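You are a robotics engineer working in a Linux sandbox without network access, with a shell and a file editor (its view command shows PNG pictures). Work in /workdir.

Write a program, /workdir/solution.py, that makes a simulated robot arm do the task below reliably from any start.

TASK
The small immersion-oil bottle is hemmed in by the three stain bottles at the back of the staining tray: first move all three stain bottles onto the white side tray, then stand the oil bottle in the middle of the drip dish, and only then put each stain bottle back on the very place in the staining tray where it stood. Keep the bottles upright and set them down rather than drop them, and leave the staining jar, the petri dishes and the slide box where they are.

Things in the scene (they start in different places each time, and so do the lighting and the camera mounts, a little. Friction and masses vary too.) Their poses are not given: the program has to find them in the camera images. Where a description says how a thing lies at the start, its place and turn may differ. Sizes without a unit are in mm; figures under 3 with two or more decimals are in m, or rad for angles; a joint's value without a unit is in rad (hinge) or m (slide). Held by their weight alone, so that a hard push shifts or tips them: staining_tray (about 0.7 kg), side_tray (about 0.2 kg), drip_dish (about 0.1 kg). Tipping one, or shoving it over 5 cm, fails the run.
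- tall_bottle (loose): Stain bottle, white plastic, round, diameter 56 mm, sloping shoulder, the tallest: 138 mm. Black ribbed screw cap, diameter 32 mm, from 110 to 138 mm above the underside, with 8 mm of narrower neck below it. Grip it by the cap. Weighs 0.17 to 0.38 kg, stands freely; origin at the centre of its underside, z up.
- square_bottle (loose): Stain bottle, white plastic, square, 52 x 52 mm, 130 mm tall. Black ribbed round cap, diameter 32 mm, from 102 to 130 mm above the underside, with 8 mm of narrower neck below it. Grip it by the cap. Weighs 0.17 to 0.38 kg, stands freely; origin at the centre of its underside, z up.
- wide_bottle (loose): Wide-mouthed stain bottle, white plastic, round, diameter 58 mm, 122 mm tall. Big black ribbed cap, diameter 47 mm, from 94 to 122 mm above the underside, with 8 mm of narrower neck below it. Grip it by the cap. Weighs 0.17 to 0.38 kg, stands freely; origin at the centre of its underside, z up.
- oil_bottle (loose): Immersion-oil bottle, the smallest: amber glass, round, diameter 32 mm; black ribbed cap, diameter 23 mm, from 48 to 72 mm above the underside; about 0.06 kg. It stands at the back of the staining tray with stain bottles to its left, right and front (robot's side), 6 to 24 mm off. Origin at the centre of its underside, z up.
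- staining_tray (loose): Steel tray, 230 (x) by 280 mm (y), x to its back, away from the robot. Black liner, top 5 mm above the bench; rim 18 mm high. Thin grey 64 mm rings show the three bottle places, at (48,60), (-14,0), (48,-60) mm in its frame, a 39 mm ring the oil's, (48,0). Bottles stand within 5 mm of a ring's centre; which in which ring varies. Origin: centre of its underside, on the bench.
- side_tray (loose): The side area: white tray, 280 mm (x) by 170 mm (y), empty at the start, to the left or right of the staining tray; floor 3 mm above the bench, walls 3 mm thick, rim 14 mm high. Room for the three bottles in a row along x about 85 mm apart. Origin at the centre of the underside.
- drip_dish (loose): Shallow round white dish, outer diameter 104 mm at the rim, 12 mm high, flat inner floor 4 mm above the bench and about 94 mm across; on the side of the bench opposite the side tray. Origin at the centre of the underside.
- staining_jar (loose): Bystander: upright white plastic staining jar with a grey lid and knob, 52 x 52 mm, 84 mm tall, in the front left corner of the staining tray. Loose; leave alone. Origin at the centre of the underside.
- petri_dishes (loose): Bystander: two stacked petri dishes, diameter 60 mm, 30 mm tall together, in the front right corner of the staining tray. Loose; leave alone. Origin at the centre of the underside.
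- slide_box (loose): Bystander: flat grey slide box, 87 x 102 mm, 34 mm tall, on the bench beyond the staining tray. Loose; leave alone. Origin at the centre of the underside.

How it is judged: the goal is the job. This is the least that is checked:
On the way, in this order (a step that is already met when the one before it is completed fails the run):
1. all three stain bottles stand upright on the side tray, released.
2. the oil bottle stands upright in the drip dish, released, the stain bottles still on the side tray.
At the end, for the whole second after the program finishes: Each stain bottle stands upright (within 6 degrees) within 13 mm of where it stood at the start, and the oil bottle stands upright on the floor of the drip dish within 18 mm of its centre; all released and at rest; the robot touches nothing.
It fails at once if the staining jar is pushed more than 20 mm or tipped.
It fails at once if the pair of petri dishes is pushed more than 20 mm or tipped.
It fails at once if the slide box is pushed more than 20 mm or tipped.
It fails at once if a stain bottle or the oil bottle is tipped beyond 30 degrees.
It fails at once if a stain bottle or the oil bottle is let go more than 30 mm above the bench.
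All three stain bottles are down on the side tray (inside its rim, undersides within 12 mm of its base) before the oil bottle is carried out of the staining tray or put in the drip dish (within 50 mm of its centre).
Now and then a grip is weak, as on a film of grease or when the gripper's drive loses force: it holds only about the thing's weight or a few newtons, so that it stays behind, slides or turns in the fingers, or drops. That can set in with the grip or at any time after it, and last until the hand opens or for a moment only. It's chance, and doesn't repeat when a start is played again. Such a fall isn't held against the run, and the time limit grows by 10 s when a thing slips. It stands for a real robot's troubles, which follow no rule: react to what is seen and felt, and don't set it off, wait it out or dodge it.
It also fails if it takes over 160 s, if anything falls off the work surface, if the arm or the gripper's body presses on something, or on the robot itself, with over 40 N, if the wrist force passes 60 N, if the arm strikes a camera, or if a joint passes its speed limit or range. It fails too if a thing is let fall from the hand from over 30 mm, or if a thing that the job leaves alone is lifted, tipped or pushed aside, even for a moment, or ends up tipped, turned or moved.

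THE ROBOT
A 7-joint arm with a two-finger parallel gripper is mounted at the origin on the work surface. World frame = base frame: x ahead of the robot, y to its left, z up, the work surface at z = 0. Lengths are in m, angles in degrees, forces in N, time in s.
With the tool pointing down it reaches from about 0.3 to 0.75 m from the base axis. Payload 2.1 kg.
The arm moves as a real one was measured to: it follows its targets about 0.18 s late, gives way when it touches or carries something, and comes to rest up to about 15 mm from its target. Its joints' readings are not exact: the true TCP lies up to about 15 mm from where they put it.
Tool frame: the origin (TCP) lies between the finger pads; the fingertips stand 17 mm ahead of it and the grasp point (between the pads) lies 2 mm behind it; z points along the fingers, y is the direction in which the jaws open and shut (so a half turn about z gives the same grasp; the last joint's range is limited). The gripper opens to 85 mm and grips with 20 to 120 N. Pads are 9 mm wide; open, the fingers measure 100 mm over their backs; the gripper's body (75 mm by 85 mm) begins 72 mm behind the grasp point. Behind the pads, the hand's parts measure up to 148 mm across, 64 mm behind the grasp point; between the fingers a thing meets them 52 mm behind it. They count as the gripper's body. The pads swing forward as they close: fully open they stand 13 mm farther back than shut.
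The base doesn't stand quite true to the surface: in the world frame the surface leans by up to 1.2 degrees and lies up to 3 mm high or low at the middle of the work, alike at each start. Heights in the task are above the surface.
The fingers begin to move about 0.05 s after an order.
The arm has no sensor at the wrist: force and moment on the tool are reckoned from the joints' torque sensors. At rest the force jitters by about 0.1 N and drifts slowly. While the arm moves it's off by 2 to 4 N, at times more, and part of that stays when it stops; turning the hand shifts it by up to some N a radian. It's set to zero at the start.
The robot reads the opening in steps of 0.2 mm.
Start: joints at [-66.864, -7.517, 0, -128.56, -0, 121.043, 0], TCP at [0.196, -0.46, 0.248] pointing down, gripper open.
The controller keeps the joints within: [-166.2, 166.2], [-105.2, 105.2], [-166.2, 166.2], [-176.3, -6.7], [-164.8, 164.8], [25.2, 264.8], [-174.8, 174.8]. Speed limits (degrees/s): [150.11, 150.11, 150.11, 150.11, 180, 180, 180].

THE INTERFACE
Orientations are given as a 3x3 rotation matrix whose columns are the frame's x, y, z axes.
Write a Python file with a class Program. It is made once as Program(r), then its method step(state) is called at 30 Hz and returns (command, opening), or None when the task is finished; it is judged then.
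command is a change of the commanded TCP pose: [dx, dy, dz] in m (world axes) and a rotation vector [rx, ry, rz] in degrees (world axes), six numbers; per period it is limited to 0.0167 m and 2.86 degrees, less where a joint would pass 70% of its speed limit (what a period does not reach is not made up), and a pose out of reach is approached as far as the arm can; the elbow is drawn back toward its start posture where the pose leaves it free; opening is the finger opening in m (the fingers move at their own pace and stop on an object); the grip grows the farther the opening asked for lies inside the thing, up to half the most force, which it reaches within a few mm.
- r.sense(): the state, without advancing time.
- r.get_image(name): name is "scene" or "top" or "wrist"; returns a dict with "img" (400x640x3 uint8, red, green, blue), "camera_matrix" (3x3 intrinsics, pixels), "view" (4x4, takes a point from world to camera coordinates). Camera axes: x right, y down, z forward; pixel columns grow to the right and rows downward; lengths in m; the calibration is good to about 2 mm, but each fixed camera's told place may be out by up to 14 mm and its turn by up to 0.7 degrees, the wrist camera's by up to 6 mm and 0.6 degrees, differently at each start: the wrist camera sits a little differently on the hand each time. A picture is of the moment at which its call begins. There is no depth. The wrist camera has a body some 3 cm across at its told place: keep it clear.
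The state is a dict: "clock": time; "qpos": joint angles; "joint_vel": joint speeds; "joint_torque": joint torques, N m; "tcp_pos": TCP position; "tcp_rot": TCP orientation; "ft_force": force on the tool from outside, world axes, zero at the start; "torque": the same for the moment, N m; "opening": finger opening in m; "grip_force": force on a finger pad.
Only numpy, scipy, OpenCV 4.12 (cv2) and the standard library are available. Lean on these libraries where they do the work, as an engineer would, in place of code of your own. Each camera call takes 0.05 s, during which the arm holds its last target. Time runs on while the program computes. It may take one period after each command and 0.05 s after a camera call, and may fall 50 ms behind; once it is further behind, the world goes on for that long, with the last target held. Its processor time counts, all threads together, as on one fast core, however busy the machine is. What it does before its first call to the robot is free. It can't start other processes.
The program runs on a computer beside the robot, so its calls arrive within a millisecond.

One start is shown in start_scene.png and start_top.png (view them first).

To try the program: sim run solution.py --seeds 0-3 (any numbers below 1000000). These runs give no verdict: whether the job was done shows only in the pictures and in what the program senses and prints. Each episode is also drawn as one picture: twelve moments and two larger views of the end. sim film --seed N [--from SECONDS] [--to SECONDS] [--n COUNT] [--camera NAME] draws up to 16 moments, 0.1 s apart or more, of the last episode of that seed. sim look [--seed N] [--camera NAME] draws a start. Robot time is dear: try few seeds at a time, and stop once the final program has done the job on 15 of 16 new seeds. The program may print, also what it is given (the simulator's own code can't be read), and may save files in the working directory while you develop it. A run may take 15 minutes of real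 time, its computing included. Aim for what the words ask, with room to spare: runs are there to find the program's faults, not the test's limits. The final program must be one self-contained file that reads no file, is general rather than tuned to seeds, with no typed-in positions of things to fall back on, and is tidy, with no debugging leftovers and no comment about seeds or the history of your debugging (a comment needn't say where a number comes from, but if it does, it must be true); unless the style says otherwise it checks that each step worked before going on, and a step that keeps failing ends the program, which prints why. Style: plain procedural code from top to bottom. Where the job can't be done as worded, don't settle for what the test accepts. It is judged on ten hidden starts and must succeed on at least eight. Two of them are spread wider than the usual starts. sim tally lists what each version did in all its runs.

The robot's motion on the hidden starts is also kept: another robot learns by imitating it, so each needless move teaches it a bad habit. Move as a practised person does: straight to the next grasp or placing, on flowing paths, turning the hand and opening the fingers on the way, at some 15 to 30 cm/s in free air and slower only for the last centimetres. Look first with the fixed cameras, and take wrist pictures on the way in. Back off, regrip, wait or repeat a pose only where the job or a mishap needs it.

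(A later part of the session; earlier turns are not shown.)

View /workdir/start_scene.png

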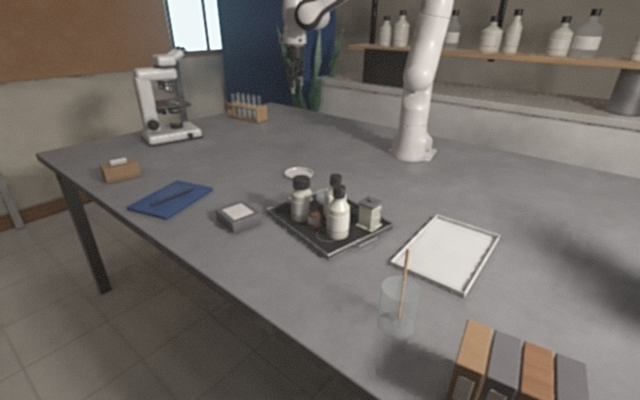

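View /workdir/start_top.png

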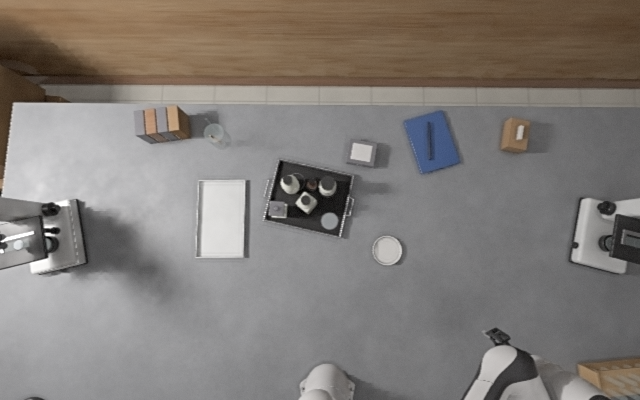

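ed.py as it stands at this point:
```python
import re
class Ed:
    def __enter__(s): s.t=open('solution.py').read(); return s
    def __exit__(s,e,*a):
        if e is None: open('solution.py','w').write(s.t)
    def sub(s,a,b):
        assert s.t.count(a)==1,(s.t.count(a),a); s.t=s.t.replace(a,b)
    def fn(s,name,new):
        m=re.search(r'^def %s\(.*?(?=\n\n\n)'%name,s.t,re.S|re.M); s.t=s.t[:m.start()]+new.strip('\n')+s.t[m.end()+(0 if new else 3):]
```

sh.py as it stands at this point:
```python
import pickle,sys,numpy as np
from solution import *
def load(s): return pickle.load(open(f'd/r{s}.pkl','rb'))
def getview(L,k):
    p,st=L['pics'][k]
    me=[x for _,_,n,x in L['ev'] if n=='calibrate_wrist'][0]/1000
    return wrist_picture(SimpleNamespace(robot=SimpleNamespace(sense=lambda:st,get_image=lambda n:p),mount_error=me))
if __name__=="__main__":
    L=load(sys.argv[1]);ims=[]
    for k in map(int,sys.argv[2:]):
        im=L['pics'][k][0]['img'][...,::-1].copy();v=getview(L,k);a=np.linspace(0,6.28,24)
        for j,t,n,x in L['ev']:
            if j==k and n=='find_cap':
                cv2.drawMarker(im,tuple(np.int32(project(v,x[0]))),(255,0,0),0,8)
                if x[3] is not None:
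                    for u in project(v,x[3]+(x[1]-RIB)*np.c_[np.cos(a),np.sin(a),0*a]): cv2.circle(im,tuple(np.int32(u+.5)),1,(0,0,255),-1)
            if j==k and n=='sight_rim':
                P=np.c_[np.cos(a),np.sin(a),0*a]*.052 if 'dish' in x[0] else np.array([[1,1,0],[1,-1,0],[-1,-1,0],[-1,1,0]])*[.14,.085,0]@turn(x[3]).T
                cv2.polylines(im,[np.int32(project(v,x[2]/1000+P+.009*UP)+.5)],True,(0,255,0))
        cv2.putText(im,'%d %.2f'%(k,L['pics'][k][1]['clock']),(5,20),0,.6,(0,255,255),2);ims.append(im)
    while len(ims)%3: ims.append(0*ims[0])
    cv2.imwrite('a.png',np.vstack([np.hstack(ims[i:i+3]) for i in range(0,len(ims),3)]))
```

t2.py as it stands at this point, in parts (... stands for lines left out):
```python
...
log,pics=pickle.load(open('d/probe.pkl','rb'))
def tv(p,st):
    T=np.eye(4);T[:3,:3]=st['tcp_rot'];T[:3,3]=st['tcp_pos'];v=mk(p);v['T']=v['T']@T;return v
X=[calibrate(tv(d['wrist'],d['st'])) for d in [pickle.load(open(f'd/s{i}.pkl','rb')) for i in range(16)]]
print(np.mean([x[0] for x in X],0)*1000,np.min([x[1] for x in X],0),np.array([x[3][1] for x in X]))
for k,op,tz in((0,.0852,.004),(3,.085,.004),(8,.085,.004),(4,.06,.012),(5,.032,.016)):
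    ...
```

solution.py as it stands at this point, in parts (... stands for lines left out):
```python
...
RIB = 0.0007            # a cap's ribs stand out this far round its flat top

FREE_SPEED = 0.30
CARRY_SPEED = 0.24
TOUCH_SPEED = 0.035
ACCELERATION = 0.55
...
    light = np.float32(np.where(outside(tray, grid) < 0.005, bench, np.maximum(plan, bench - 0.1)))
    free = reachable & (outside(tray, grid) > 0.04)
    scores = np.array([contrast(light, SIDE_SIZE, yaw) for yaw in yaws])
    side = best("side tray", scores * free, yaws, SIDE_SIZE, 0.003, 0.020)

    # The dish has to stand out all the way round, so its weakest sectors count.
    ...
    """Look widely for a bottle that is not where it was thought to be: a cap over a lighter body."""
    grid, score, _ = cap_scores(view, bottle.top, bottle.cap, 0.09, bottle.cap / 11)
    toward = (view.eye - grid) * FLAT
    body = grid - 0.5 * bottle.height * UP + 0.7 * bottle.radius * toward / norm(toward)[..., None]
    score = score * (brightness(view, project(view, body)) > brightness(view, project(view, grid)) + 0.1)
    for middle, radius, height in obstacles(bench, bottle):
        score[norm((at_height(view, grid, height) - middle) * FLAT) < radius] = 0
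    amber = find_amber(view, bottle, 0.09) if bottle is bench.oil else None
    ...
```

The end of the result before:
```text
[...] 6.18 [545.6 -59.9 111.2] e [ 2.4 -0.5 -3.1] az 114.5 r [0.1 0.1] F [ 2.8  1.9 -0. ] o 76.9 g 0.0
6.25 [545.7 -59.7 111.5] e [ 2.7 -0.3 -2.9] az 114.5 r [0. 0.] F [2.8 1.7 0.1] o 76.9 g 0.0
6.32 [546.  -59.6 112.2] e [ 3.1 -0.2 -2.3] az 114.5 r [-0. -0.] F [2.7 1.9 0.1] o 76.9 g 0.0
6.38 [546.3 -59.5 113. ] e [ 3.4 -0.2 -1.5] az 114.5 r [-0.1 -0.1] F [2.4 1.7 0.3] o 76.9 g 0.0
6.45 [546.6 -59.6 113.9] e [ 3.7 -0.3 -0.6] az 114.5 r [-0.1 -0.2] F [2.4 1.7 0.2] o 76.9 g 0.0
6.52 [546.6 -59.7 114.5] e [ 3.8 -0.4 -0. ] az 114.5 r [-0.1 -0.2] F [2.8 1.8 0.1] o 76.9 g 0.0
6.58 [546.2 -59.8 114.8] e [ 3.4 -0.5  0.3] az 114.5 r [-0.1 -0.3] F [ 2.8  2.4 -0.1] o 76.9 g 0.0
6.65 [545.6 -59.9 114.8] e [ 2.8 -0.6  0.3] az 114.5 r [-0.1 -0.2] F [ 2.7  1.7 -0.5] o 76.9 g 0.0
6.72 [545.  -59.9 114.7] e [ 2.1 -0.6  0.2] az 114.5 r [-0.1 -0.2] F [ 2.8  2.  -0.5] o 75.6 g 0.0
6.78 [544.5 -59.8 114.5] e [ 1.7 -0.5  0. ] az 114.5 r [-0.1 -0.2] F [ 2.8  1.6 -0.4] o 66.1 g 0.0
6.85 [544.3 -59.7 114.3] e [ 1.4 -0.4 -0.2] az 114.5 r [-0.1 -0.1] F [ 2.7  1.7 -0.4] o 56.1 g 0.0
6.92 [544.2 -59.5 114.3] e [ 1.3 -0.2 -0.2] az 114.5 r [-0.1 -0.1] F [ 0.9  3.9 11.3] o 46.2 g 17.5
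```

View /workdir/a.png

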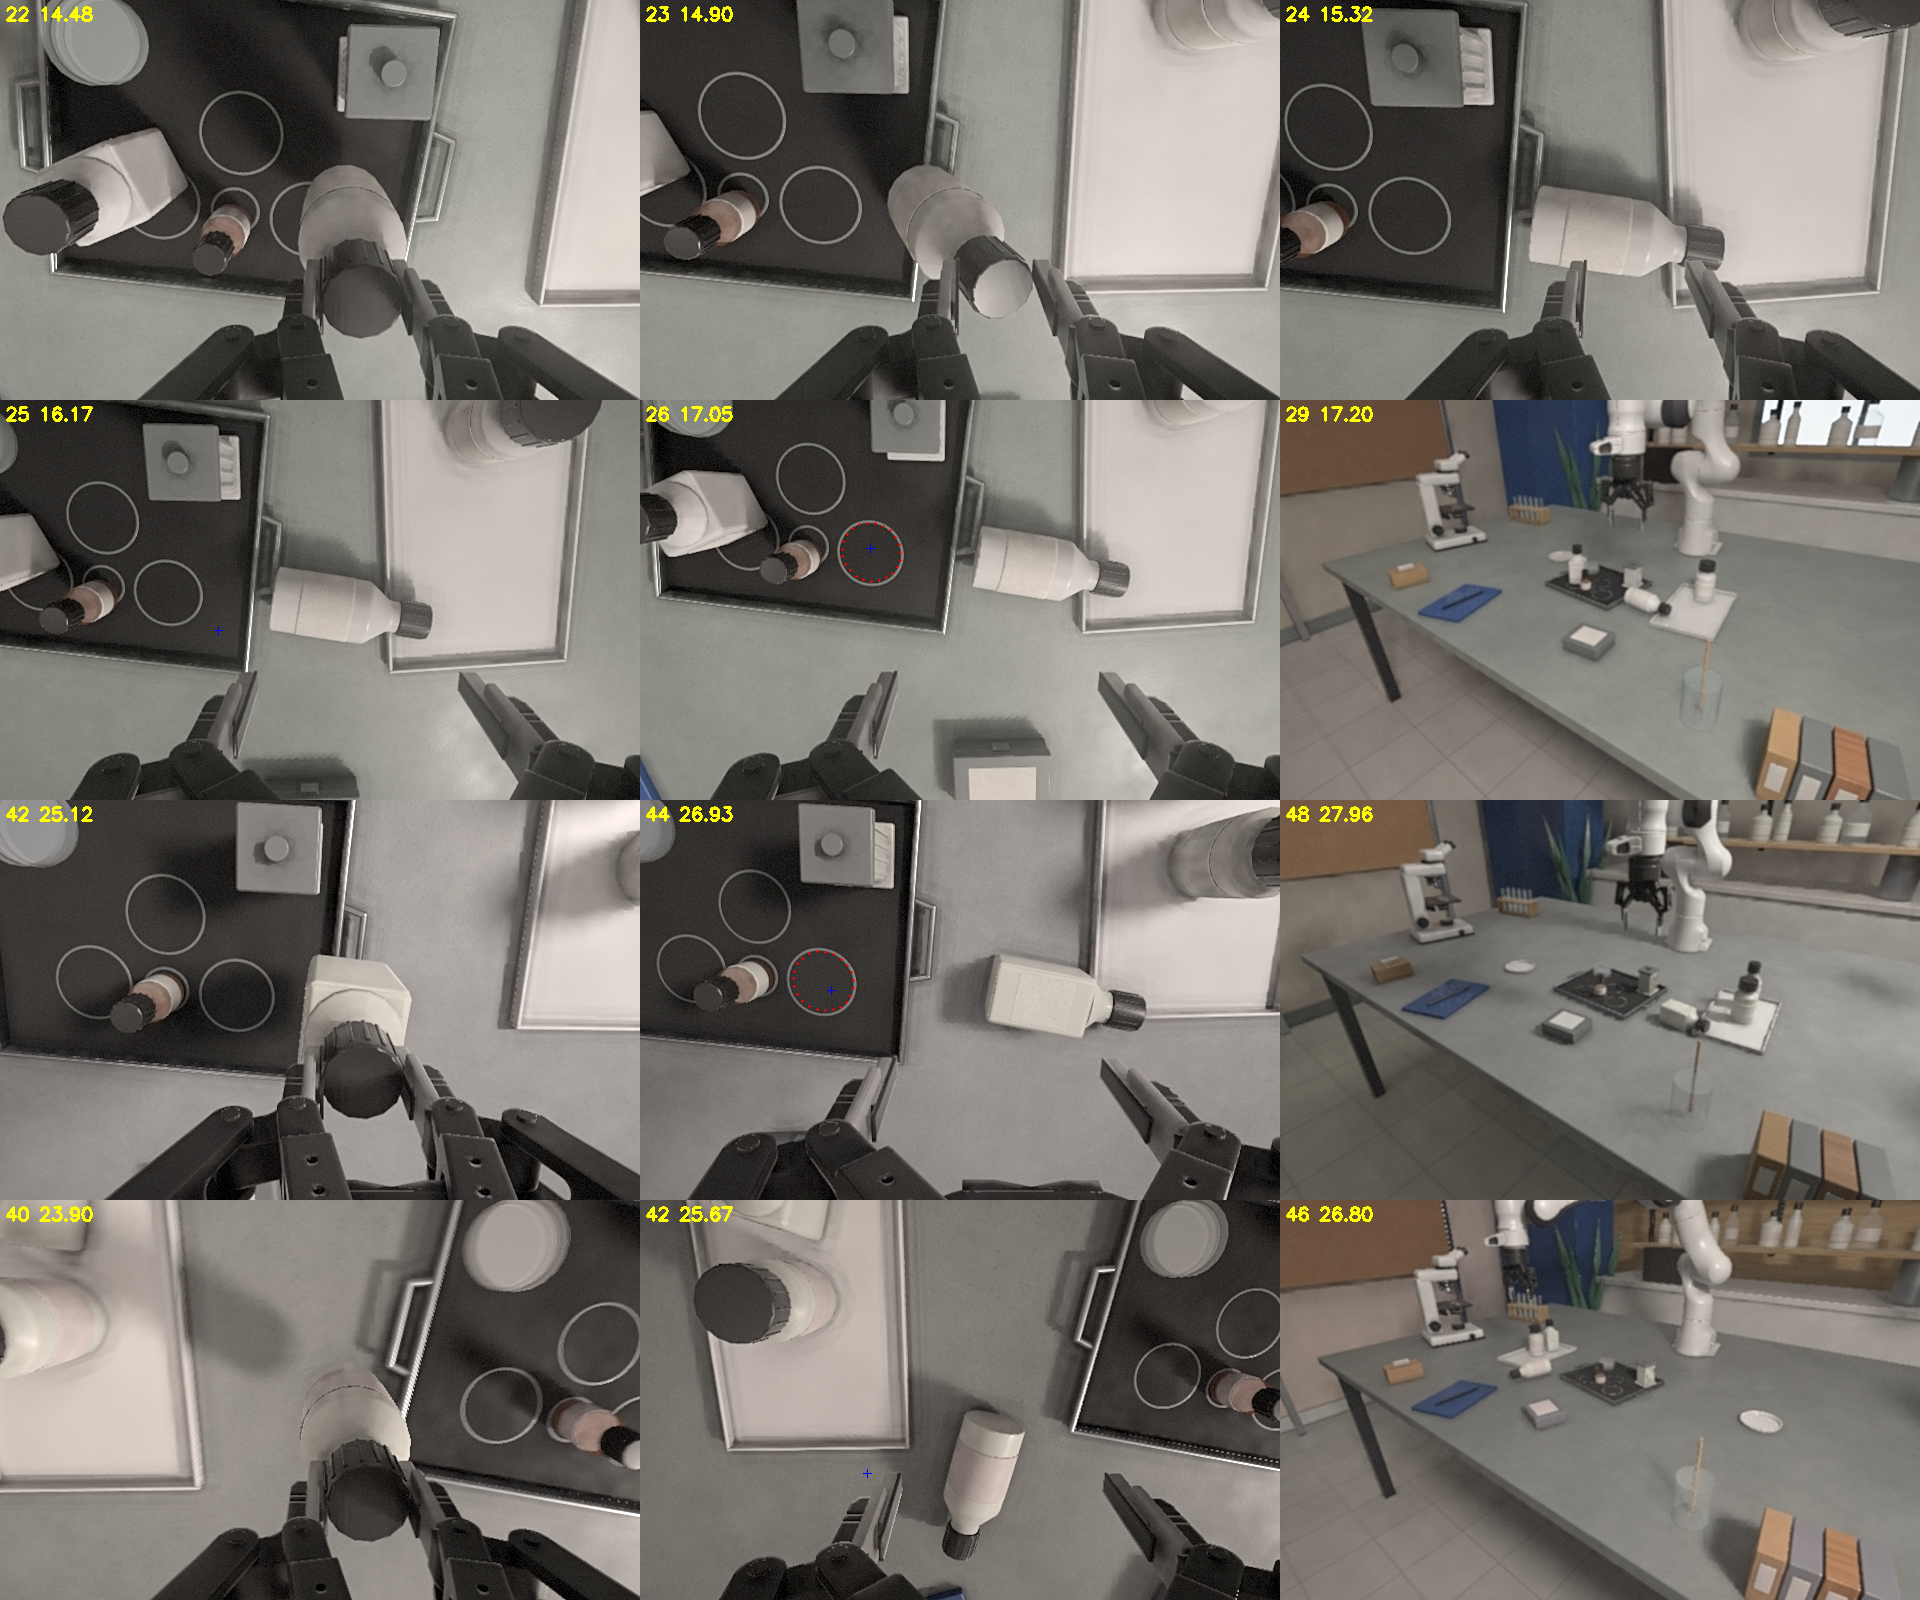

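```bash
cd /workdir; python3 - <<'E'
from ed import Ed
with Ed() as e:
    e.sub("""    body = grid - 0.5 * bottle.height * UP + 0.7 * bottle.radius * toward / norm(toward)[..., None]
    score = score * (brightness(view, project(view, body)) > brightness(view, project(view, grid)) + 0.1)
""","""    for share in (0.3, 0.45, 0.6):
        body = grid - share * bottle.height * UP + 0.8 * bottle.radius * toward / norm(toward)[..., None]
        score = score * (brightness(view, project(view, body)) > brightness(view, project(view, grid)) + 0.08)
""")
    e.sub("CARRY_SPEED = 0.24","CARRY_SPEED = 0.21");e.sub("SIDE_SIZE, 0.003, 0.020","SIDE_SIZE, 0.003, 0.012")
E
mkdir -p lk; for s in $(seq 200 247); do f=$(sim look --seed $s --camera top | awk '{print $2}'); cp $f lk/$s.png; done
cat > t11.py <<'E'
from sh import *
D=[pickle.load(open(f'd/s{i}.pkl','rb'))['top'] for i in range(16)];p=dict(D[12]);ims=[];a=np.linspace(0,6.28,30)
for s in range(200,248):
    im=cv2.imread(f'lk/{s}.png');p['img']=im[...,::-1].copy();v=picture(SimpleNamespace(get_image=lambda n:p),'')
    try:
        P=survey(v)
        for pl in P:
            Q=np.c_[np.cos(a),np.sin(a),0*a]*.062 if pl.size is None else np.array([[1,1,0],[1,-1,0],[-1,-1,0],[-1,1,0]])*np.r_[pl.size/2+.008,0]@turn(pl.yaw).T
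            cv2.polylines(im,[np.int32(project(v,pl.centre+Q)+.5)],True,(0,255,0))
        for f,w in find_stains(v,P[0]): cv2.circle(im,tuple(np.int32(project(v,f+.125*UP)+.5)),2,(0,0,255),-1)
    except Halt as h: print(s,h)
    ims.append(im[135:325,165:485])
cv2.imwrite('a.png',np.vstack([np.hstack(ims[i:i+6]) for i in range(0,48,6)]))
E
python3 t11.py; cat solution.py
```

View /workdir/a.png

```text
"""Clear the stain bottles, stand the oil bottle in the drip dish, put the stain bottles back.

The top camera gives the layout; the wrist camera, calibrated on the fingertips, refines it on
the way in. Functions that move the arm are generators yielding one command per period.
Lengths are in m, angles in rad. A pose is the TCP position followed by a rotation vector
that is zero with the hand pointing down and the jaws along world y.
"""
from types import SimpleNamespace

import cv2
import numpy as np
from scipy import ndimage
from scipy.optimize import least_squares
from scipy.spatial.transform import Rotation

cv2.setNumThreads(1)

UP = np.array([0.0, 0.0, 1.0])
FLAT = np.array([1.0, 1.0, 0.0])
HAND_DOWN = np.diag([1.0, -1.0, -1.0])

# Per bottle: height, footprint radius, cap radius, depth of the TCP below the
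# cap's top, and how far the arm gives way under its weight.
BOTTLES = {
    "tall": dict(height=0.138, radius=0.028, cap=0.0160, depth=0.013, sag=0.007),
    "square": dict(height=0.130, radius=0.036, cap=0.0160, depth=0.013, sag=0.007),
    "wide": dict(height=0.122, radius=0.029, cap=0.0235, depth=0.014, sag=0.007),
    "oil": dict(height=0.072, radius=0.016, cap=0.0115, depth=0.006, sag=0.002),
}
TRAY_SIZE = np.array([0.230, 0.280])
OIL_RING = np.array([0.048, 0.0, 0.0])
LINER = 0.005
SIDE_SIZE = np.array([0.280, 0.170])
SLOT_PITCH = 0.083
DISH_RADIUS = 0.052
RIB = 0.0007            # a cap's ribs stand out this far round its flat top

FREE_SPEED = 0.30
CARRY_SPEED = 0.21
TOUCH_SPEED = 0.035
ACCELERATION = 0.55
CARRY_HEIGHT = 0.035    # of a bottle's underside above the floors; clears the rims
SIDE_GAP = 0.016        # kept between a carried bottle and what it passes
JAW_ROOM = 0.030        # opening beyond a cap's diameter
CREEP = 0.0013          # the hand drifts outward by about this much while the fingers close
SLIDE_LIMIT = 0.005     # a cap that has moved farther in the fingers is gripped anew
FIRM_GRIP = 25.0        # N
BUMP = 15.0             # N
ATTEMPTS = 5

# Per joint: link offset, link length and link twist (modified Denavit-Hartenberg).
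LINKS = [(0, 0.333, 0), (0, 0, -np.pi / 2), (0, 0.316, np.pi / 2), (0.0825, 0, np.pi / 2),
         (-0.0825, 0.384, -np.pi / 2), (0, 0, np.pi / 2), (0.088, 0, np.pi / 2)]
# How the joints trail their targets: a delay (s), then terms in direction, speed and acceleration.
DELAY = 0.12
JOINT_FRICTION = np.radians([0.1, 0.2, 0.08, 0.31, 0.75, 0.33, 0.65])
JOINT_LAG = np.diag([0.082, 0.132, 0.063, 0.154, 0.045, 0.136, 0.105])
JOINT_LAG[1, 3], JOINT_LAG[3, 1] = 0.032, 0.020     # shoulder and elbow drag on each other
JOINT_INERTIA = np.array([0.0095, 0.0115, 0.0055, 0.008, 0.0025, 0.0095, 0.002])


class Halt(Exception):
    """The job cannot go on."""


# ---------------------------------------------------------------- geometry and pictures

def norm(vectors):
    return np.linalg.norm(vectors, axis=-1)


def peak(scores):
    return np.unravel_index(scores.argmax(), scores.shape)


def turn(yaw):
    return Rotation.from_rotvec(yaw * UP).as_matrix()


def level_grid(centre, half, cell):
    """A square of points on the level plane through centre."""
    span = np.arange(-round(half / cell), round(half / cell) + 1) * cell
    return centre + np.stack(np.meshgrid(span, span, [0.0], indexing="ij"), -1)[:, :, 0]


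def outside(place, points):
    """Signed distance of points from the rim of a tray or dish."""
    local = ((points - place.centre) @ turn(place.yaw))[..., :2]
    if place.size is None:
        return norm(local) - DISH_RADIUS
    return (np.abs(local) - place.size / 2).max(-1)


def bystanders(tray):
    """Middle, radius and height of the zones kept clear for the things to be left alone."""
    x, y = TRAY_SIZE / 2 - 0.043
    zones = [((-x, y, 0), 0.040, 0.084),                        # front left corner: the jar
             ((-x, -y, 0), 0.035, 0.030),                       # front right corner: the petri dishes
             ((TRAY_SIZE[0] / 2 + 0.30, 0, 0), 0.29, 0.034)]    # beyond the tray: the slide box
    return [(tray.centre + turn(tray.yaw) @ local, radius, height) for local, radius, height in zones]


def obstacles(bench, carried):
    """Middle, radius and height of all that a carried bottle has to miss."""
    return bystanders(bench.tray) + [(b.top, b.radius + (0 if b.sighted else 0.015), b.height)
                                     for b in bench.bottles if b is not carried]


def picture(robot, camera):
    shot = robot.get_image(camera)
    grey = np.log(cv2.cvtColor(shot["img"], cv2.COLOR_RGB2GRAY).astype(np.float32) + 20)
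    mount = np.linalg.inv(shot["view"])
    return SimpleNamespace(colour=shot["img"], grey=grey, lens=shot["camera_matrix"],
                           axes=mount[:3, :3], eye=mount[:3, 3])


def wrist_picture(arm):
    """A wrist picture with the mount corrected, and the hand's pose at that moment."""
    state = arm.robot.sense()
    view = picture(arm.robot, "wrist")
    view.tcp, view.hand = state["tcp_pos"], state["tcp_rot"]
    view.eye = view.eye + view.hand @ arm.mount_error
    arm.state = arm.robot.sense()
    return view


def project(view, points):
    seen = (np.asarray(points) - view.eye) @ view.axes
    return (seen / seen[..., 2:]) @ view.lens[:2].T


def brightness(view, pixels):
    pixels = pixels.astype(np.float32)
    return cv2.remap(view.grey, pixels[..., 0], pixels[..., 1], cv2.INTER_LINEAR,
                     borderMode=cv2.BORDER_REPLICATE)


def gradient(image):
    return np.dstack([cv2.Sobel(image, -1, 0, 1), cv2.Sobel(image, -1, 1, 0)])


def edge_field(image, faint):
    """Direction and strength of edges, whichever side is lighter; strength saturates above faint."""
    down, right = cv2.split(gradient(image))
    power = down ** 2 + right ** 2
    return np.dstack([down ** 2 - right ** 2, 2 * down * right, power]) / (power + faint ** 2)[..., None]


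def at_height(view, point, z):
    """Where the line of sight through point meets the level z."""
    return view.eye + (point - view.eye) * (z - view.eye[2]) / (point[..., 2:] - view.eye[2])


def silhouette(view, points, base, radius, low, high):
    """Which points are in line of sight with an upright cylinder from low to high above base."""
    return np.any([norm((at_height(view, points, base[2] + z) - base) * FLAT) < radius
                   for z in np.linspace(low, high, 6)], axis=0)


# ---------------------------------------------------------------- perception

def survey(view):
    """Find the staining tray, the side tray and the dish in the top picture by their outlines."""
    cell = 0.004
    grid = level_grid(np.array([0.55, 0.0, 0.012]), 0.70, cell)[70:-70]
    plan = brightness(view, project(view, grid))
    bench = np.median(plan)
    patch = level_grid(np.zeros(3), 0.21, cell)
    reachable = (grid[..., 0] > 0.2) & (norm(grid) < 0.88)

    def contrast(image, size, yaw, part=True):
        rim = outside(SimpleNamespace(centre=0, yaw=yaw, size=size), patch)
        inner, outer = (rim > -0.022) & (rim < -0.004) & part, (rim > 0) & (rim < 0.016) & part
        return cv2.filter2D(image, -1, np.float32(inner / inner.sum() - outer / outer.sum()))

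    def best(name, scores, yaws, size, floor, tolerance):
        k, i, j = peak(scores)
        if scores[k, i, j] < 0.04:
            raise Halt(f"the {name} is not in the top picture")
        return SimpleNamespace(name=name, centre=grid[i, j] * FLAT + floor * UP, yaw=yaws[k],
                               size=size, tolerance=tolerance, votes=None, touched=False)

    yaws = np.radians(np.arange(-42, 43, 1.5))
    dark = -np.minimum(plan, bench)
    scores = np.array([contrast(dark, TRAY_SIZE - 0.004, yaw) for yaw in yaws])
    tray = best("staining tray", scores * reachable, yaws, TRAY_SIZE, LINER, 0.008)

    light = np.float32(np.where(outside(tray, grid) < 0.005, bench, np.maximum(plan, bench - 0.1)))
    free = reachable & (outside(tray, grid) > 0.04)
    scores = np.array([contrast(light, SIDE_SIZE, yaw) for yaw in yaws])
    side = best("side tray", scores * free, yaws, SIDE_SIZE, 0.003, 0.012)

    # The dish has to stand out all the way round, so its weakest sectors count.
    sector = np.arctan2(patch[..., 1], patch[..., 0]) // (np.pi / 4) % 8
    scores = np.sort([contrast(light, None, 0.0, sector == k) for k in range(8)], axis=0)
    opposite = (grid[..., 1] - tray.centre[1]) * (side.centre[1] - tray.centre[1]) < 0
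    scores = scores[:3].mean(0, keepdims=True) * free * opposite
    return tray, side, best("drip dish", scores, [0.0], None, 0.004, 0.010)


def find_stains(view, tray):
    """Where the three stain bottles stand, from their white bodies and dark caps in the top
    picture, and for each how much more it looks like the wide one than like the others."""
    cell, level = 0.002, 0.09 * UP
    grid = level_grid(tray.centre + level, 0.2, cell)
    plan = np.exp(brightness(view, project(view, grid)))
    plan[outside(tray, at_height(view, grid, 0.018)) > -0.009] = np.percentile(plan, 10)
    patch = level_grid(tray.centre + level, 0.05, cell)
    scores = []
    for kind in (BOTTLES["tall"], BOTTLES["wide"]):
        neck = kind["height"] - 0.03
        white = (silhouette(view, patch, tray.centre, 0.029, 0.035, neck - 0.015)
                 & ~silhouette(view, patch, tray.centre, kind["cap"], neck - 0.005, kind["height"]))
        black = silhouette(view, patch, tray.centre, 0.038, 0.035, neck - 0.005) & ~white
        scores.append(cv2.filter2D(plan, -1, np.float32(white / white.sum() - black / black.sum())))
    score = np.max(scores, axis=0) * (outside(tray, grid) < -0.025)
    for middle, radius, _ in bystanders(tray)[:2]:
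        score[norm((grid - middle) * FLAT) < radius + 0.015] = 0
    found = []
    for _ in range(3):
        if score.max() < 12:
            raise Halt("the top picture does not show three stain bottles")
        at = peak(score)
        found.append((grid[at] - level, (scores[1][at] - scores[0][at]) / score[at]))
        score[norm(grid - grid[at]) < 0.054] = 0
    return found


def calibrate_wrist(view):
    """The wrist camera's offset from its told place (tool frame), from the wide-open pads."""
    zoom, reach, width, height = 3, 28, 38, 52
    half_gap, half_pad, tip, heel, rubber = 0.0429, 0.0038, 0.004, -0.034, 0.0012
    window = np.stack(np.meshgrid(np.arange((width + 2 * reach) * zoom),
                                  np.arange((height + 2 * reach) * zoom)), -1) / zoom - reach

    def pixels(points):
        return project(view, view.tcp + np.asarray(points) @ view.hand.T)

    tips = np.array([[0, half_gap, tip], [0, -half_gap, tip]])
    scores = []
    for y, corner in zip(tips[:, 1], pixels(tips) - [[22, 20], [14, 20]]):
        seen = np.minimum(brightness(view, window + corner), np.median(view.grey[240:340, 280:440]) + 0.1)
        seen = gradient(cv2.GaussianBlur(seen, (0, 0), 0.5 * zoom))
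        matches = []
        for face_shade in (70, 230):    # the pad's edge is always dark, its face may shine
            drawn = np.zeros((height * zoom, width * zoom), np.uint8)
            for far, shade in (((half_pad, y), face_shade), ((-half_pad, y + np.sign(y) * rubber), 255)):
                quad = pixels([(-half_pad, y, tip), (*far, tip), (*far, heel), (-half_pad, y, heel)])
                cv2.fillConvexPoly(drawn, np.int32((quad - corner) * zoom * 16), shade, cv2.LINE_AA, 4)
            drawn = gradient(cv2.GaussianBlur(-np.float32(drawn), (0, 0), 0.6 * zoom))
            matches.append(cv2.matchTemplate(seen, drawn, cv2.TM_CCORR_NORMED))
        scores.append(np.max(matches, axis=0))

    found = []
    for own, other, told in zip(scores, scores[::-1], pixels(tips)):
        _, score, _, at = cv2.minMaxLoc(own + cv2.dilate(other, np.ones((9 * zoom, 23 * zoom), np.uint8)))
        if score < 0.7:
            raise Halt("the fingertips are not in the wrist picture")
        found.append(told + np.array(at) / zoom - reach)
    return least_squares(lambda error: (pixels(tips - error) - found).ravel(), np.zeros(3)).x


def cap_scores(view, guess, cap, reach, cell):
    """How much each point near guess looks like the middle of a plain disc of about a cap's size."""
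    n = round(1.1 * cap / cell) + 1
    grid = level_grid(guess, (round(reach / cell) + n) * cell, cell)
    plan = cv2.GaussianBlur(brightness(view, project(view, grid)), (0, 0), 0.6)
    field = edge_field(plan, 0.33)
    i, j = np.mgrid[-n:n + 1, -n:n + 1]
    distance, angle = np.hypot(i, j), np.arctan2(j, i)
    sizes = (cap - RIB) * np.linspace(0.91, 1.09, 5)
    scores = []
    for size in sizes / cell:
        ring, inner = np.maximum(1 - np.abs(distance - size), 0), distance < size - 2.5
        ring /= ring.sum()
        disc = np.dstack([ring * np.cos(2 * angle), ring * np.sin(2 * angle), inner / -inner.sum()])
        scores.append(cv2.matchTemplate(field, np.float32(disc), cv2.TM_CCORR))
    core = np.float32(distance < 0.7 * cap / cell)
    mean, square = (cv2.matchTemplate(image, core / core.sum(), cv2.TM_CCORR) for image in (plan, plan ** 2))
    mottle = np.sqrt(np.abs(square - mean ** 2))
    return grid[n:-n, n:-n], np.max(scores, axis=0) - 1.5 * mottle, sizes[np.argmax(scores, axis=0)]


def find_cap(view, guess, cap, reach):
    """The middle of a cap's top near guess, its distance judged by its size; None if unseen."""
    grid, score, size = cap_scores(view, guess, cap, reach, cap / 14)
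    at = peak(score)
    angle = np.linspace(0, 2 * np.pi, 96, endpoint=False)
    spokes = np.stack([np.cos(angle), np.sin(angle), 0 * angle], -1)
    radii = size[at] + np.arange(-0.003, 0.003, 0.0001)
    profile = np.exp(brightness(view, project(view, grid[at] + spokes[:, None] * radii[:, None])))
    profile /= np.median(profile[:, 0])
    slope = np.abs(ndimage.gaussian_filter1d(profile, 3, axis=1, order=1, mode="nearest"))
    edges = (slope >= ndimage.maximum_filter1d(slope, 19, axis=1)) & (slope > 0.01)
    hit = edges.any(1)
    if score[at] < 0.15 or hit.mean() < 0.4:
        return None
    terms, radius = (spokes + UP)[hit], radii[edges.argmax(1)][hit]
    weight = np.ones(len(radius))
    for _ in range(8):
        circle = np.linalg.lstsq(terms * weight[:, None], radius * weight, rcond=None)[0]
        miss = terms @ circle - radius
        weight = 1 / np.hypot(1, miss / 0.0003)
    if np.sum(np.abs(miss) < 0.0006) < 0.38 * len(angle):
        return None
    return view.eye + (grid[at] + circle * FLAT - view.eye) * (cap - RIB) / circle[2]


def find_amber(view, oil, reach):
    """The oil bottle's top as judged from its amber shoulder; None if unseen."""
    cell, n = 0.001, 26
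    shoulder = oil.top - 0.032 * UP
    grid, patch = level_grid(shoulder, reach + n * cell, cell), level_grid(shoulder, n * cell, cell)
    red, green, _ = cv2.split(np.float32(cv2.remap(view.colour, np.float32(project(view, grid)), None,
                                                   cv2.INTER_LINEAR)))
    redness = cv2.GaussianBlur((red - green) / (red + green + 20), (0, 0), 1)
< truncated lines 317-531 >
...imit = np.minimum(speed ** 2, 1.5 * ACCELERATION / (bend + 1e-6))
    limit = np.minimum(limit, (end_speed + 0.04 + 3.5 * (run[-1] - run)) ** 2)
    limit[0], limit[-1] = 0, end_speed ** 2
    ramp = 2 * ACCELERATION * run
    limit = np.minimum.accumulate(limit - ramp) + ramp
    limit = np.minimum.accumulate((limit + ramp)[::-1])[::-1] - ramp
    pace = np.sqrt(np.maximum(limit, 1e-8))
    times = np.r_[0, np.cumsum(2 * np.diff(run) / (pace[1:] + pace[:-1]))]
    elapsed, clock = 0.0, arm.state["clock"]
    while elapsed < times[-1]:
        elapsed += np.clip(arm.state["clock"] - clock, 1 / 30, 0.09)
        clock = arm.state["clock"]
        yield (np.array([np.interp(elapsed, times, axis) for axis in path.T]),
               run[-1] - np.interp(elapsed, times, run))


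def pose_of(state):
    return np.r_[state["tcp_pos"], Rotation.from_matrix(state["tcp_rot"] @ HAND_DOWN).as_rotvec()]


def lead(state, rate, push):
    """How far the target has to run ahead for the pose to change at rate and accelerate by push."""
    joints = np.radians(state["qpos"])
    origin, frame, columns = np.zeros(3), np.eye(3), []
    for (offset, length, twist), angle in zip(LINKS, joints):
        origin = origin + offset * frame[:, 0]
        frame = frame @ Rotation.from_euler("XZ", [twist, angle]).as_matrix()
        origin = origin + length * frame[:, 2]
        columns.append(np.r_[np.cross(frame[:, 2], state["tcp_pos"] - origin), frame[:, 2]])
    jacobian = np.transpose(columns)
    inverse = np.linalg.pinv(jacobian)
    speeds = inverse @ rate
    elbow_return = -0.8 * joints[2] * (np.eye(7) - inverse @ jacobian)[:, 2]
    return jacobian @ (JOINT_FRICTION * np.tanh((speeds + elbow_return) / 0.025)
                       + JOINT_LAG @ speeds + JOINT_INERTIA * (inverse @ push))


def drive(arm, point, steer=(1, 1, 1, 1, 1, 1)):
    """One command toward point. On the axes in steer, feedback takes out what error is left."""
    now = arm.state["clock"]
    periods = round(np.clip(now - arm.trail[-1][0], 1 / 30, 0.09) * 240)
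    for aim in np.linspace(arm.aim, point, periods + 1)[1:]:
        push = 20 ** 2 * (np.r_[aim, arm.yaw * UP] - arm.smooth) - 2 * 20 * arm.rate
        arm.rate = arm.rate + push / 240
        arm.smooth = arm.smooth + arm.rate / 240
    arm.aim = point
    arm.trail = arm.trail[-8:] + [np.r_[now, arm.smooth]]
    times, *history = np.transpose(arm.trail)
    due = [np.interp(now - DELAY, times, axis) for axis in history]
    error = np.clip(due - pose_of(arm.state), -0.012, 0.012) * steer
    arm.trim = np.clip(arm.trim + 0.09 * error, -arm.trim_limit, arm.trim_limit)
    target = arm.smooth + lead(arm.state, arm.rate, push) + arm.trim + error * [0.7, 0.3, 0.3, 0.3, 0.3, 0.3]

    move = target[:3] - arm.sent[:3]
    move *= min(1, 0.0165 / (norm(move) + 1e-9))
    facing = Rotation.from_rotvec(arm.sent[3:])
    spin = (Rotation.from_rotvec(target[3:]) * facing.inv()).as_rotvec()
    spin *= min(1, 0.049 / (norm(spin) + 1e-9))
    arm.sent = np.r_[arm.sent[:3] + move, (Rotation.from_rotvec(spin) * facing).as_rotvec()]
    return np.r_[move, np.degrees(spin)], arm.opening


def glide(arm, corners, speed, end_speed=0.0):
    for point, _ in along(arm, rounded([arm.aim, *corners], 0.008), speed, end_speed):
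        yield drive(arm, point)


def brake(arm):
    """Come to rest as soon as the arm can."""
    arm.aim = arm.smooth[:3] + 0.07 * arm.rate[:3]
    while norm(arm.rate[:3]) > 0.05:
        yield drive(arm, arm.aim)


# ---------------------------------------------------------------- handling

def reach_for(arm, bench, bottle):
    """Swing over to a bottle and down round its cap, looking on the way. True if the hand gets there."""
    start, goal, start_yaw = arm.aim, grasp_point(bottle), arm.yaw
    leave = start * FLAT + max(start[2], hover_height(bench, start)) * UP
    arrive = goal * FLAT + (hover_height(bench, goal) + (0.015 if bench.identified else 0.05)) * UP
    path = rounded([start, leave, arrive, goal], 0.022)
    length = mileage(path)[-1]
    looks = [mark for mark in (0.13, 0.055, 0.022) if mark < length]
    shift, unloaded = np.zeros(3), arm.state["ft_force"][2]
    for point, left in along(arm, path, FREE_SPEED):
        if (left < 0.04 and not bottle.sighted) or arm.state["ft_force"][2] > unloaded + BUMP:
            yield from brake(arm)
            return False
        if not bench.sighted:
            if left < 0.1 or norm((arm.state["tcp_pos"] - bench.oil.top) * FLAT) < 0.12:
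                sight_group(wrist_picture(arm), bench)
                looks = [mark for mark in (0.14, 0.09, 0.055, 0.022) if mark < left - 0.03]
        elif looks and left < looks[0]:
            looks.pop(0)
            view = wrist_picture(arm)
            for other in bench.bottles:
                if other is bottle or not (other.sighted and bench.identified):
                    sight_cap(view, other)
        arm.yaw = start_yaw + min(1, 1.3 * (1 - left / length)) * (bench.side.yaw - start_yaw)
        if bench.sighted and (length - left > 0.06 or left < 0.1):
            arm.opening = 2 * bottle.cap + JAW_ROOM
        shift += 0.3 * (grasp_point(bottle) - goal - shift)
        yield drive(arm, point + shift)
    if not bench.identified:
        identify(bench)
    return True


def look_again(arm, bench, bottle):
    """Rise over the place where a bottle should be and find it anew."""
    arm.opening = 0.085
    above = (hover_height(bench, bottle.top) + 0.04) * UP
    for aside in ([0, 0, 0], [0.03, 0.02, 0.02]):
        yield from glide(arm, [arm.aim * FLAT + above, bottle.top * FLAT + above + aside], FREE_SPEED)
        view = wrist_picture(arm)
        if search_bottle(view, bench, bottle) if bench.sighted else sight_group(view, bench):
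            return
    raise Halt(f"the {bottle.name} bottle is not to be seen standing; it may have fallen over")


def holding(arm, bottle):
    return abs(arm.state["opening"] - 2 * (bottle.cap - RIB)) < 0.005


def still_held(arm, bottle, hold):
    """Whether the cap is still between the fingers; as long as it is, its place follows the hand."""
    if holding(arm, bottle):
        bottle.top = arm.state["tcp_pos"] + arm.state["tcp_rot"] @ hold.seat
    return holding(arm, bottle)


def grip(arm, bottle):
    """Centre the hand on the cap and close it. True if the fingers stop firmly at the cap's width."""
    goal = grasp_point(bottle)
    if norm(goal - arm.aim) > 0.005:
        yield from glide(arm, [goal], CARRY_SPEED)
    for _ in range(40):
        before = arm.state["tcp_pos"]
        yield drive(arm, goal)
        when_shut = before + 4 * (arm.state["tcp_pos"] - before)
        if np.all(np.abs(when_shut - goal) < [0.002, 0.003, 0.005]):
            break
    arm.opening = 2 * bottle.cap - 0.014
    for period in range(30):
        before = arm.state["opening"]
        yield drive(arm, goal, steer=not holding(arm, bottle))
        if period > 4 and before - arm.state["opening"] < 0.0003:
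            break
    return holding(arm, bottle) and arm.state["grip_force"] > FIRM_GRIP


def carry(arm, bench, bottle, hold, place, spot):
    """Carry the bottle to just above spot, an offset from the middle of place. If the grip gives
    way, make for the nearest place to stand it instead and return False."""
    start, goal = foot(bottle), place.centre + spot
    hang = hold.tcp - start
    route = carry_route(bench, bottle, start, goal)
    above = goal + (0.006 if place.touched else 0.012) * UP
    path = rounded([arm.aim, *(route + hang), above + hang], 0.009)
    shift, checked = np.zeros(3), -np.inf
    for point, left in along(arm, path, CARRY_SPEED, TOUCH_SPEED):
        if not still_held(arm, bottle, hold) or arm.state["grip_force"] < FIRM_GRIP:
            break
        if norm(arm.state["tcp_pos"] - hold.tcp) > 0.007 and left > 0.025 and arm.state["clock"] > checked + 0.35:
            view, checked = wrist_picture(arm), arm.state["clock"]
            if abs(slide(view, bottle, hold)) > SLIDE_LIMIT:
                break
            if not place.touched and outside(place, view.tcp) < 0.14:
                sight_rim(view, place, bench.tray)
        shift += 0.2 * (place.centre + spot - goal - shift) * (left < 0.18)
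        yield drive(arm, point + shift)
    else:
        return True

    yield from brake(arm)
    way = refuge(bench, bottle, route, arm.aim)[1:] + hang
    if len(way):
        for point, _ in along(arm, rounded([arm.aim, *way], 0.009), CARRY_SPEED):
            if not still_held(arm, bottle, hold):
                yield from brake(arm)
                break
            yield drive(arm, point)
    return False


def set_down(arm, bottle, hold):
    """Lower until the floor stops the hand and pushes back. False if the bottle is lost first."""
    while still_held(arm, bottle, hold):
        before = arm.state["tcp_pos"]
        if norm((before - hold.tcp) * FLAT) < 0.01 and before[2] <= hold.tcp[2]:
            return True     # back where it was gripped, which a slack grip would not feel
        if arm.aim[2] < hold.tcp[2] - 0.05:
            raise Halt(f"no floor was felt under the {bottle.name} bottle")
        speed = TOUCH_SPEED + np.clip(4 * (arm.aim[2] - hold.tcp[2] - 0.015), 0, 0.15)
        yield drive(arm, arm.aim - speed / 30 * UP, steer=(1, 1, 0, 1, 1, 1))
        support = arm.state["ft_force"][2] - hold.unloaded
        stalled = before[2] - arm.state["tcp_pos"][2] < 0.0004
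        on_shoulder = arm.state["opening"] > 2 * bottle.cap + 0.0015
        if support > 8 or (support > 2.5 and stalled) or on_shoulder:
            return True
    return False


def let_go(arm, bottle, hold):
    """Open the fingers. True if the bottle is then seen standing between them."""
    rest = arm.aim * FLAT + arm.state["tcp_pos"] * UP
    arm.opening = 2 * bottle.cap + JAW_ROOM
    for _ in range(30):
        if arm.state["opening"] > 2 * bottle.cap + 0.008:
            break
        yield drive(arm, rest, steer=False)
    slid = slide(wrist_picture(arm), bottle, hold)
    if np.isinf(slid):
        return False
    expect(bottle, bottle.top - slid * UP if abs(slid) > SLIDE_LIMIT else bottle.top, 0.003)
    return True


def move_bottle(arm, bench, bottle, place, spot):
    """Stand a bottle at spot, an offset from the middle of place, gripping anew after a mishap."""
    at_hand = False
    for _ in range(ATTEMPTS):
        at_hand = at_hand or (yield from reach_for(arm, bench, bottle))
        if not at_hand:
            yield from look_again(arm, bench, bottle)
            continue
        if bottle.home is None:
            bottle.home = foot(bottle)

        unloaded = arm.state["ft_force"][2]
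        firm = yield from grip(arm, bottle)
        view = wrist_picture(arm)
        seat = (bottle.top - view.tcp) @ view.hand * [1, 0, 1]
        hold = SimpleNamespace(tcp=view.tcp, seat=seat, edges=held_edges(view, bottle, seat, 0), unloaded=unloaded)
        delivered, standing = False, still_held(arm, bottle, hold)
        if firm:
            arm.trim[2] += bottle.sag
            delivered = yield from carry(arm, bench, bottle, hold, place, spot)
            standing = yield from set_down(arm, bottle, hold)
            arm.trim[2] -= bottle.sag

        at_hand = (yield from let_go(arm, bottle, hold)) and standing
        miss = foot(bottle) - place.centre - spot
        if not at_hand:
            print(f"The {bottle.name} bottle left the fingers; looking for it.")
            expect(bottle, bottle.top * FLAT + (bench.tray.centre[2] + bottle.height) * UP, 0.006)
            yield from look_again(arm, bench, bottle)
        elif norm(miss * FLAT) > place.tolerance:
            print(f"The {bottle.name} bottle {'is off its place' if delivered else 'slipped'}; gripping it anew.")
        else:
            print(f"The {bottle.name} bottle stands on the {place.name}, {1000 * norm(miss * FLAT):.0f} mm off.")
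            if delivered and not place.touched:
                place.centre, place.touched = place.centre + miss * UP, True
            return
    raise Halt(f"the {bottle.name} bottle did not get to the {place.name} in {ATTEMPTS} attempts")


def strays(arm, bench):
    """Withdraw, and list the stain bottles that are seen to stand off their places."""
    yield from glide(arm, [arm.aim * FLAT + (hover_height(bench, arm.aim) + 0.04) * UP], FREE_SPEED)
    view = wrist_picture(arm)
    return [b for b in bench.stains if sight_cap(view, b) and norm((b.top - b.home) * FLAT) > 0.011]


def job(arm):
    overview = picture(arm.robot, "top")
    tray, side, dish = survey(overview)
    arm.mount_error = calibrate_wrist(wrist_picture(arm))

    # The stain bottle nearest the side tray goes first; which is which shows on the way in.
    finds = sorted(find_stains(overview, tray), key=lambda find: abs(find[0][1] - side.centre[1]))
    finds.append((tray.centre + turn(tray.yaw) @ OIL_RING, 0))
    bottles = []
    for (spot, wideness), name in zip(finds, ["square"] * 3 + ["oil"]):
        bottle = SimpleNamespace(home=None, sighted=False, wideness=wideness, in_tray=spot - tray.centre)
        name_bottle(bottle, name)
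        expect(bottle, spot + bottle.height * UP, 0.012)
        bottles.append(bottle)
    *stains, oil = bottles
    bench = SimpleNamespace(tray=tray, side=side, places=(tray, side, dish),
                            bottles=bottles, stains=stains, oil=oil, sighted=False, identified=False)
    tray.touched = True

    # The farthest slot is filled first, so that no bottle has to pass another.
    slots = [turn(side.yaw) @ [x, 0, 0] for x in (-SLOT_PITCH, 0, SLOT_PITCH)]
    if norm(side.centre + slots[0] - stains[0].top) < norm(side.centre + slots[2] - stains[0].top):
        slots.reverse()

    for bottle, slot in zip(stains, slots):
        yield from move_bottle(arm, bench, bottle, side, slot)
    yield from move_bottle(arm, bench, oil, dish, np.zeros(3))
    for bottle in reversed(stains):
        yield from move_bottle(arm, bench, bottle, tray, bottle.home - tray.centre)

    for _ in range(ATTEMPTS):
        astray = yield from strays(arm, bench)
        if not astray:
            return
        yield from move_bottle(arm, bench, astray[0], tray, astray[0].home - tray.centre)
    raise Halt("a stain bottle keeps ending up off its place")


class Program:
    def __init__(self, r):
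        state = r.sense()
        pose = pose_of(state)
        self.arm = SimpleNamespace(
            robot=r, state=state, mount_error=np.zeros(3), opening=0.085, aim=pose[:3], yaw=pose[5],
            sent=pose, smooth=pose, rate=np.zeros(6), trail=[np.r_[state["clock"], pose]],
            trim=np.zeros(6), trim_limit=np.repeat([0.02, 0.05], 3))
        self.commands = job(self.arm)

    def step(self, state):
        self.arm.state = state
        try:
            return next(self.commands, None)
        except Halt as reason:
            print(f"Stopped: {reason}.")
            return None
```

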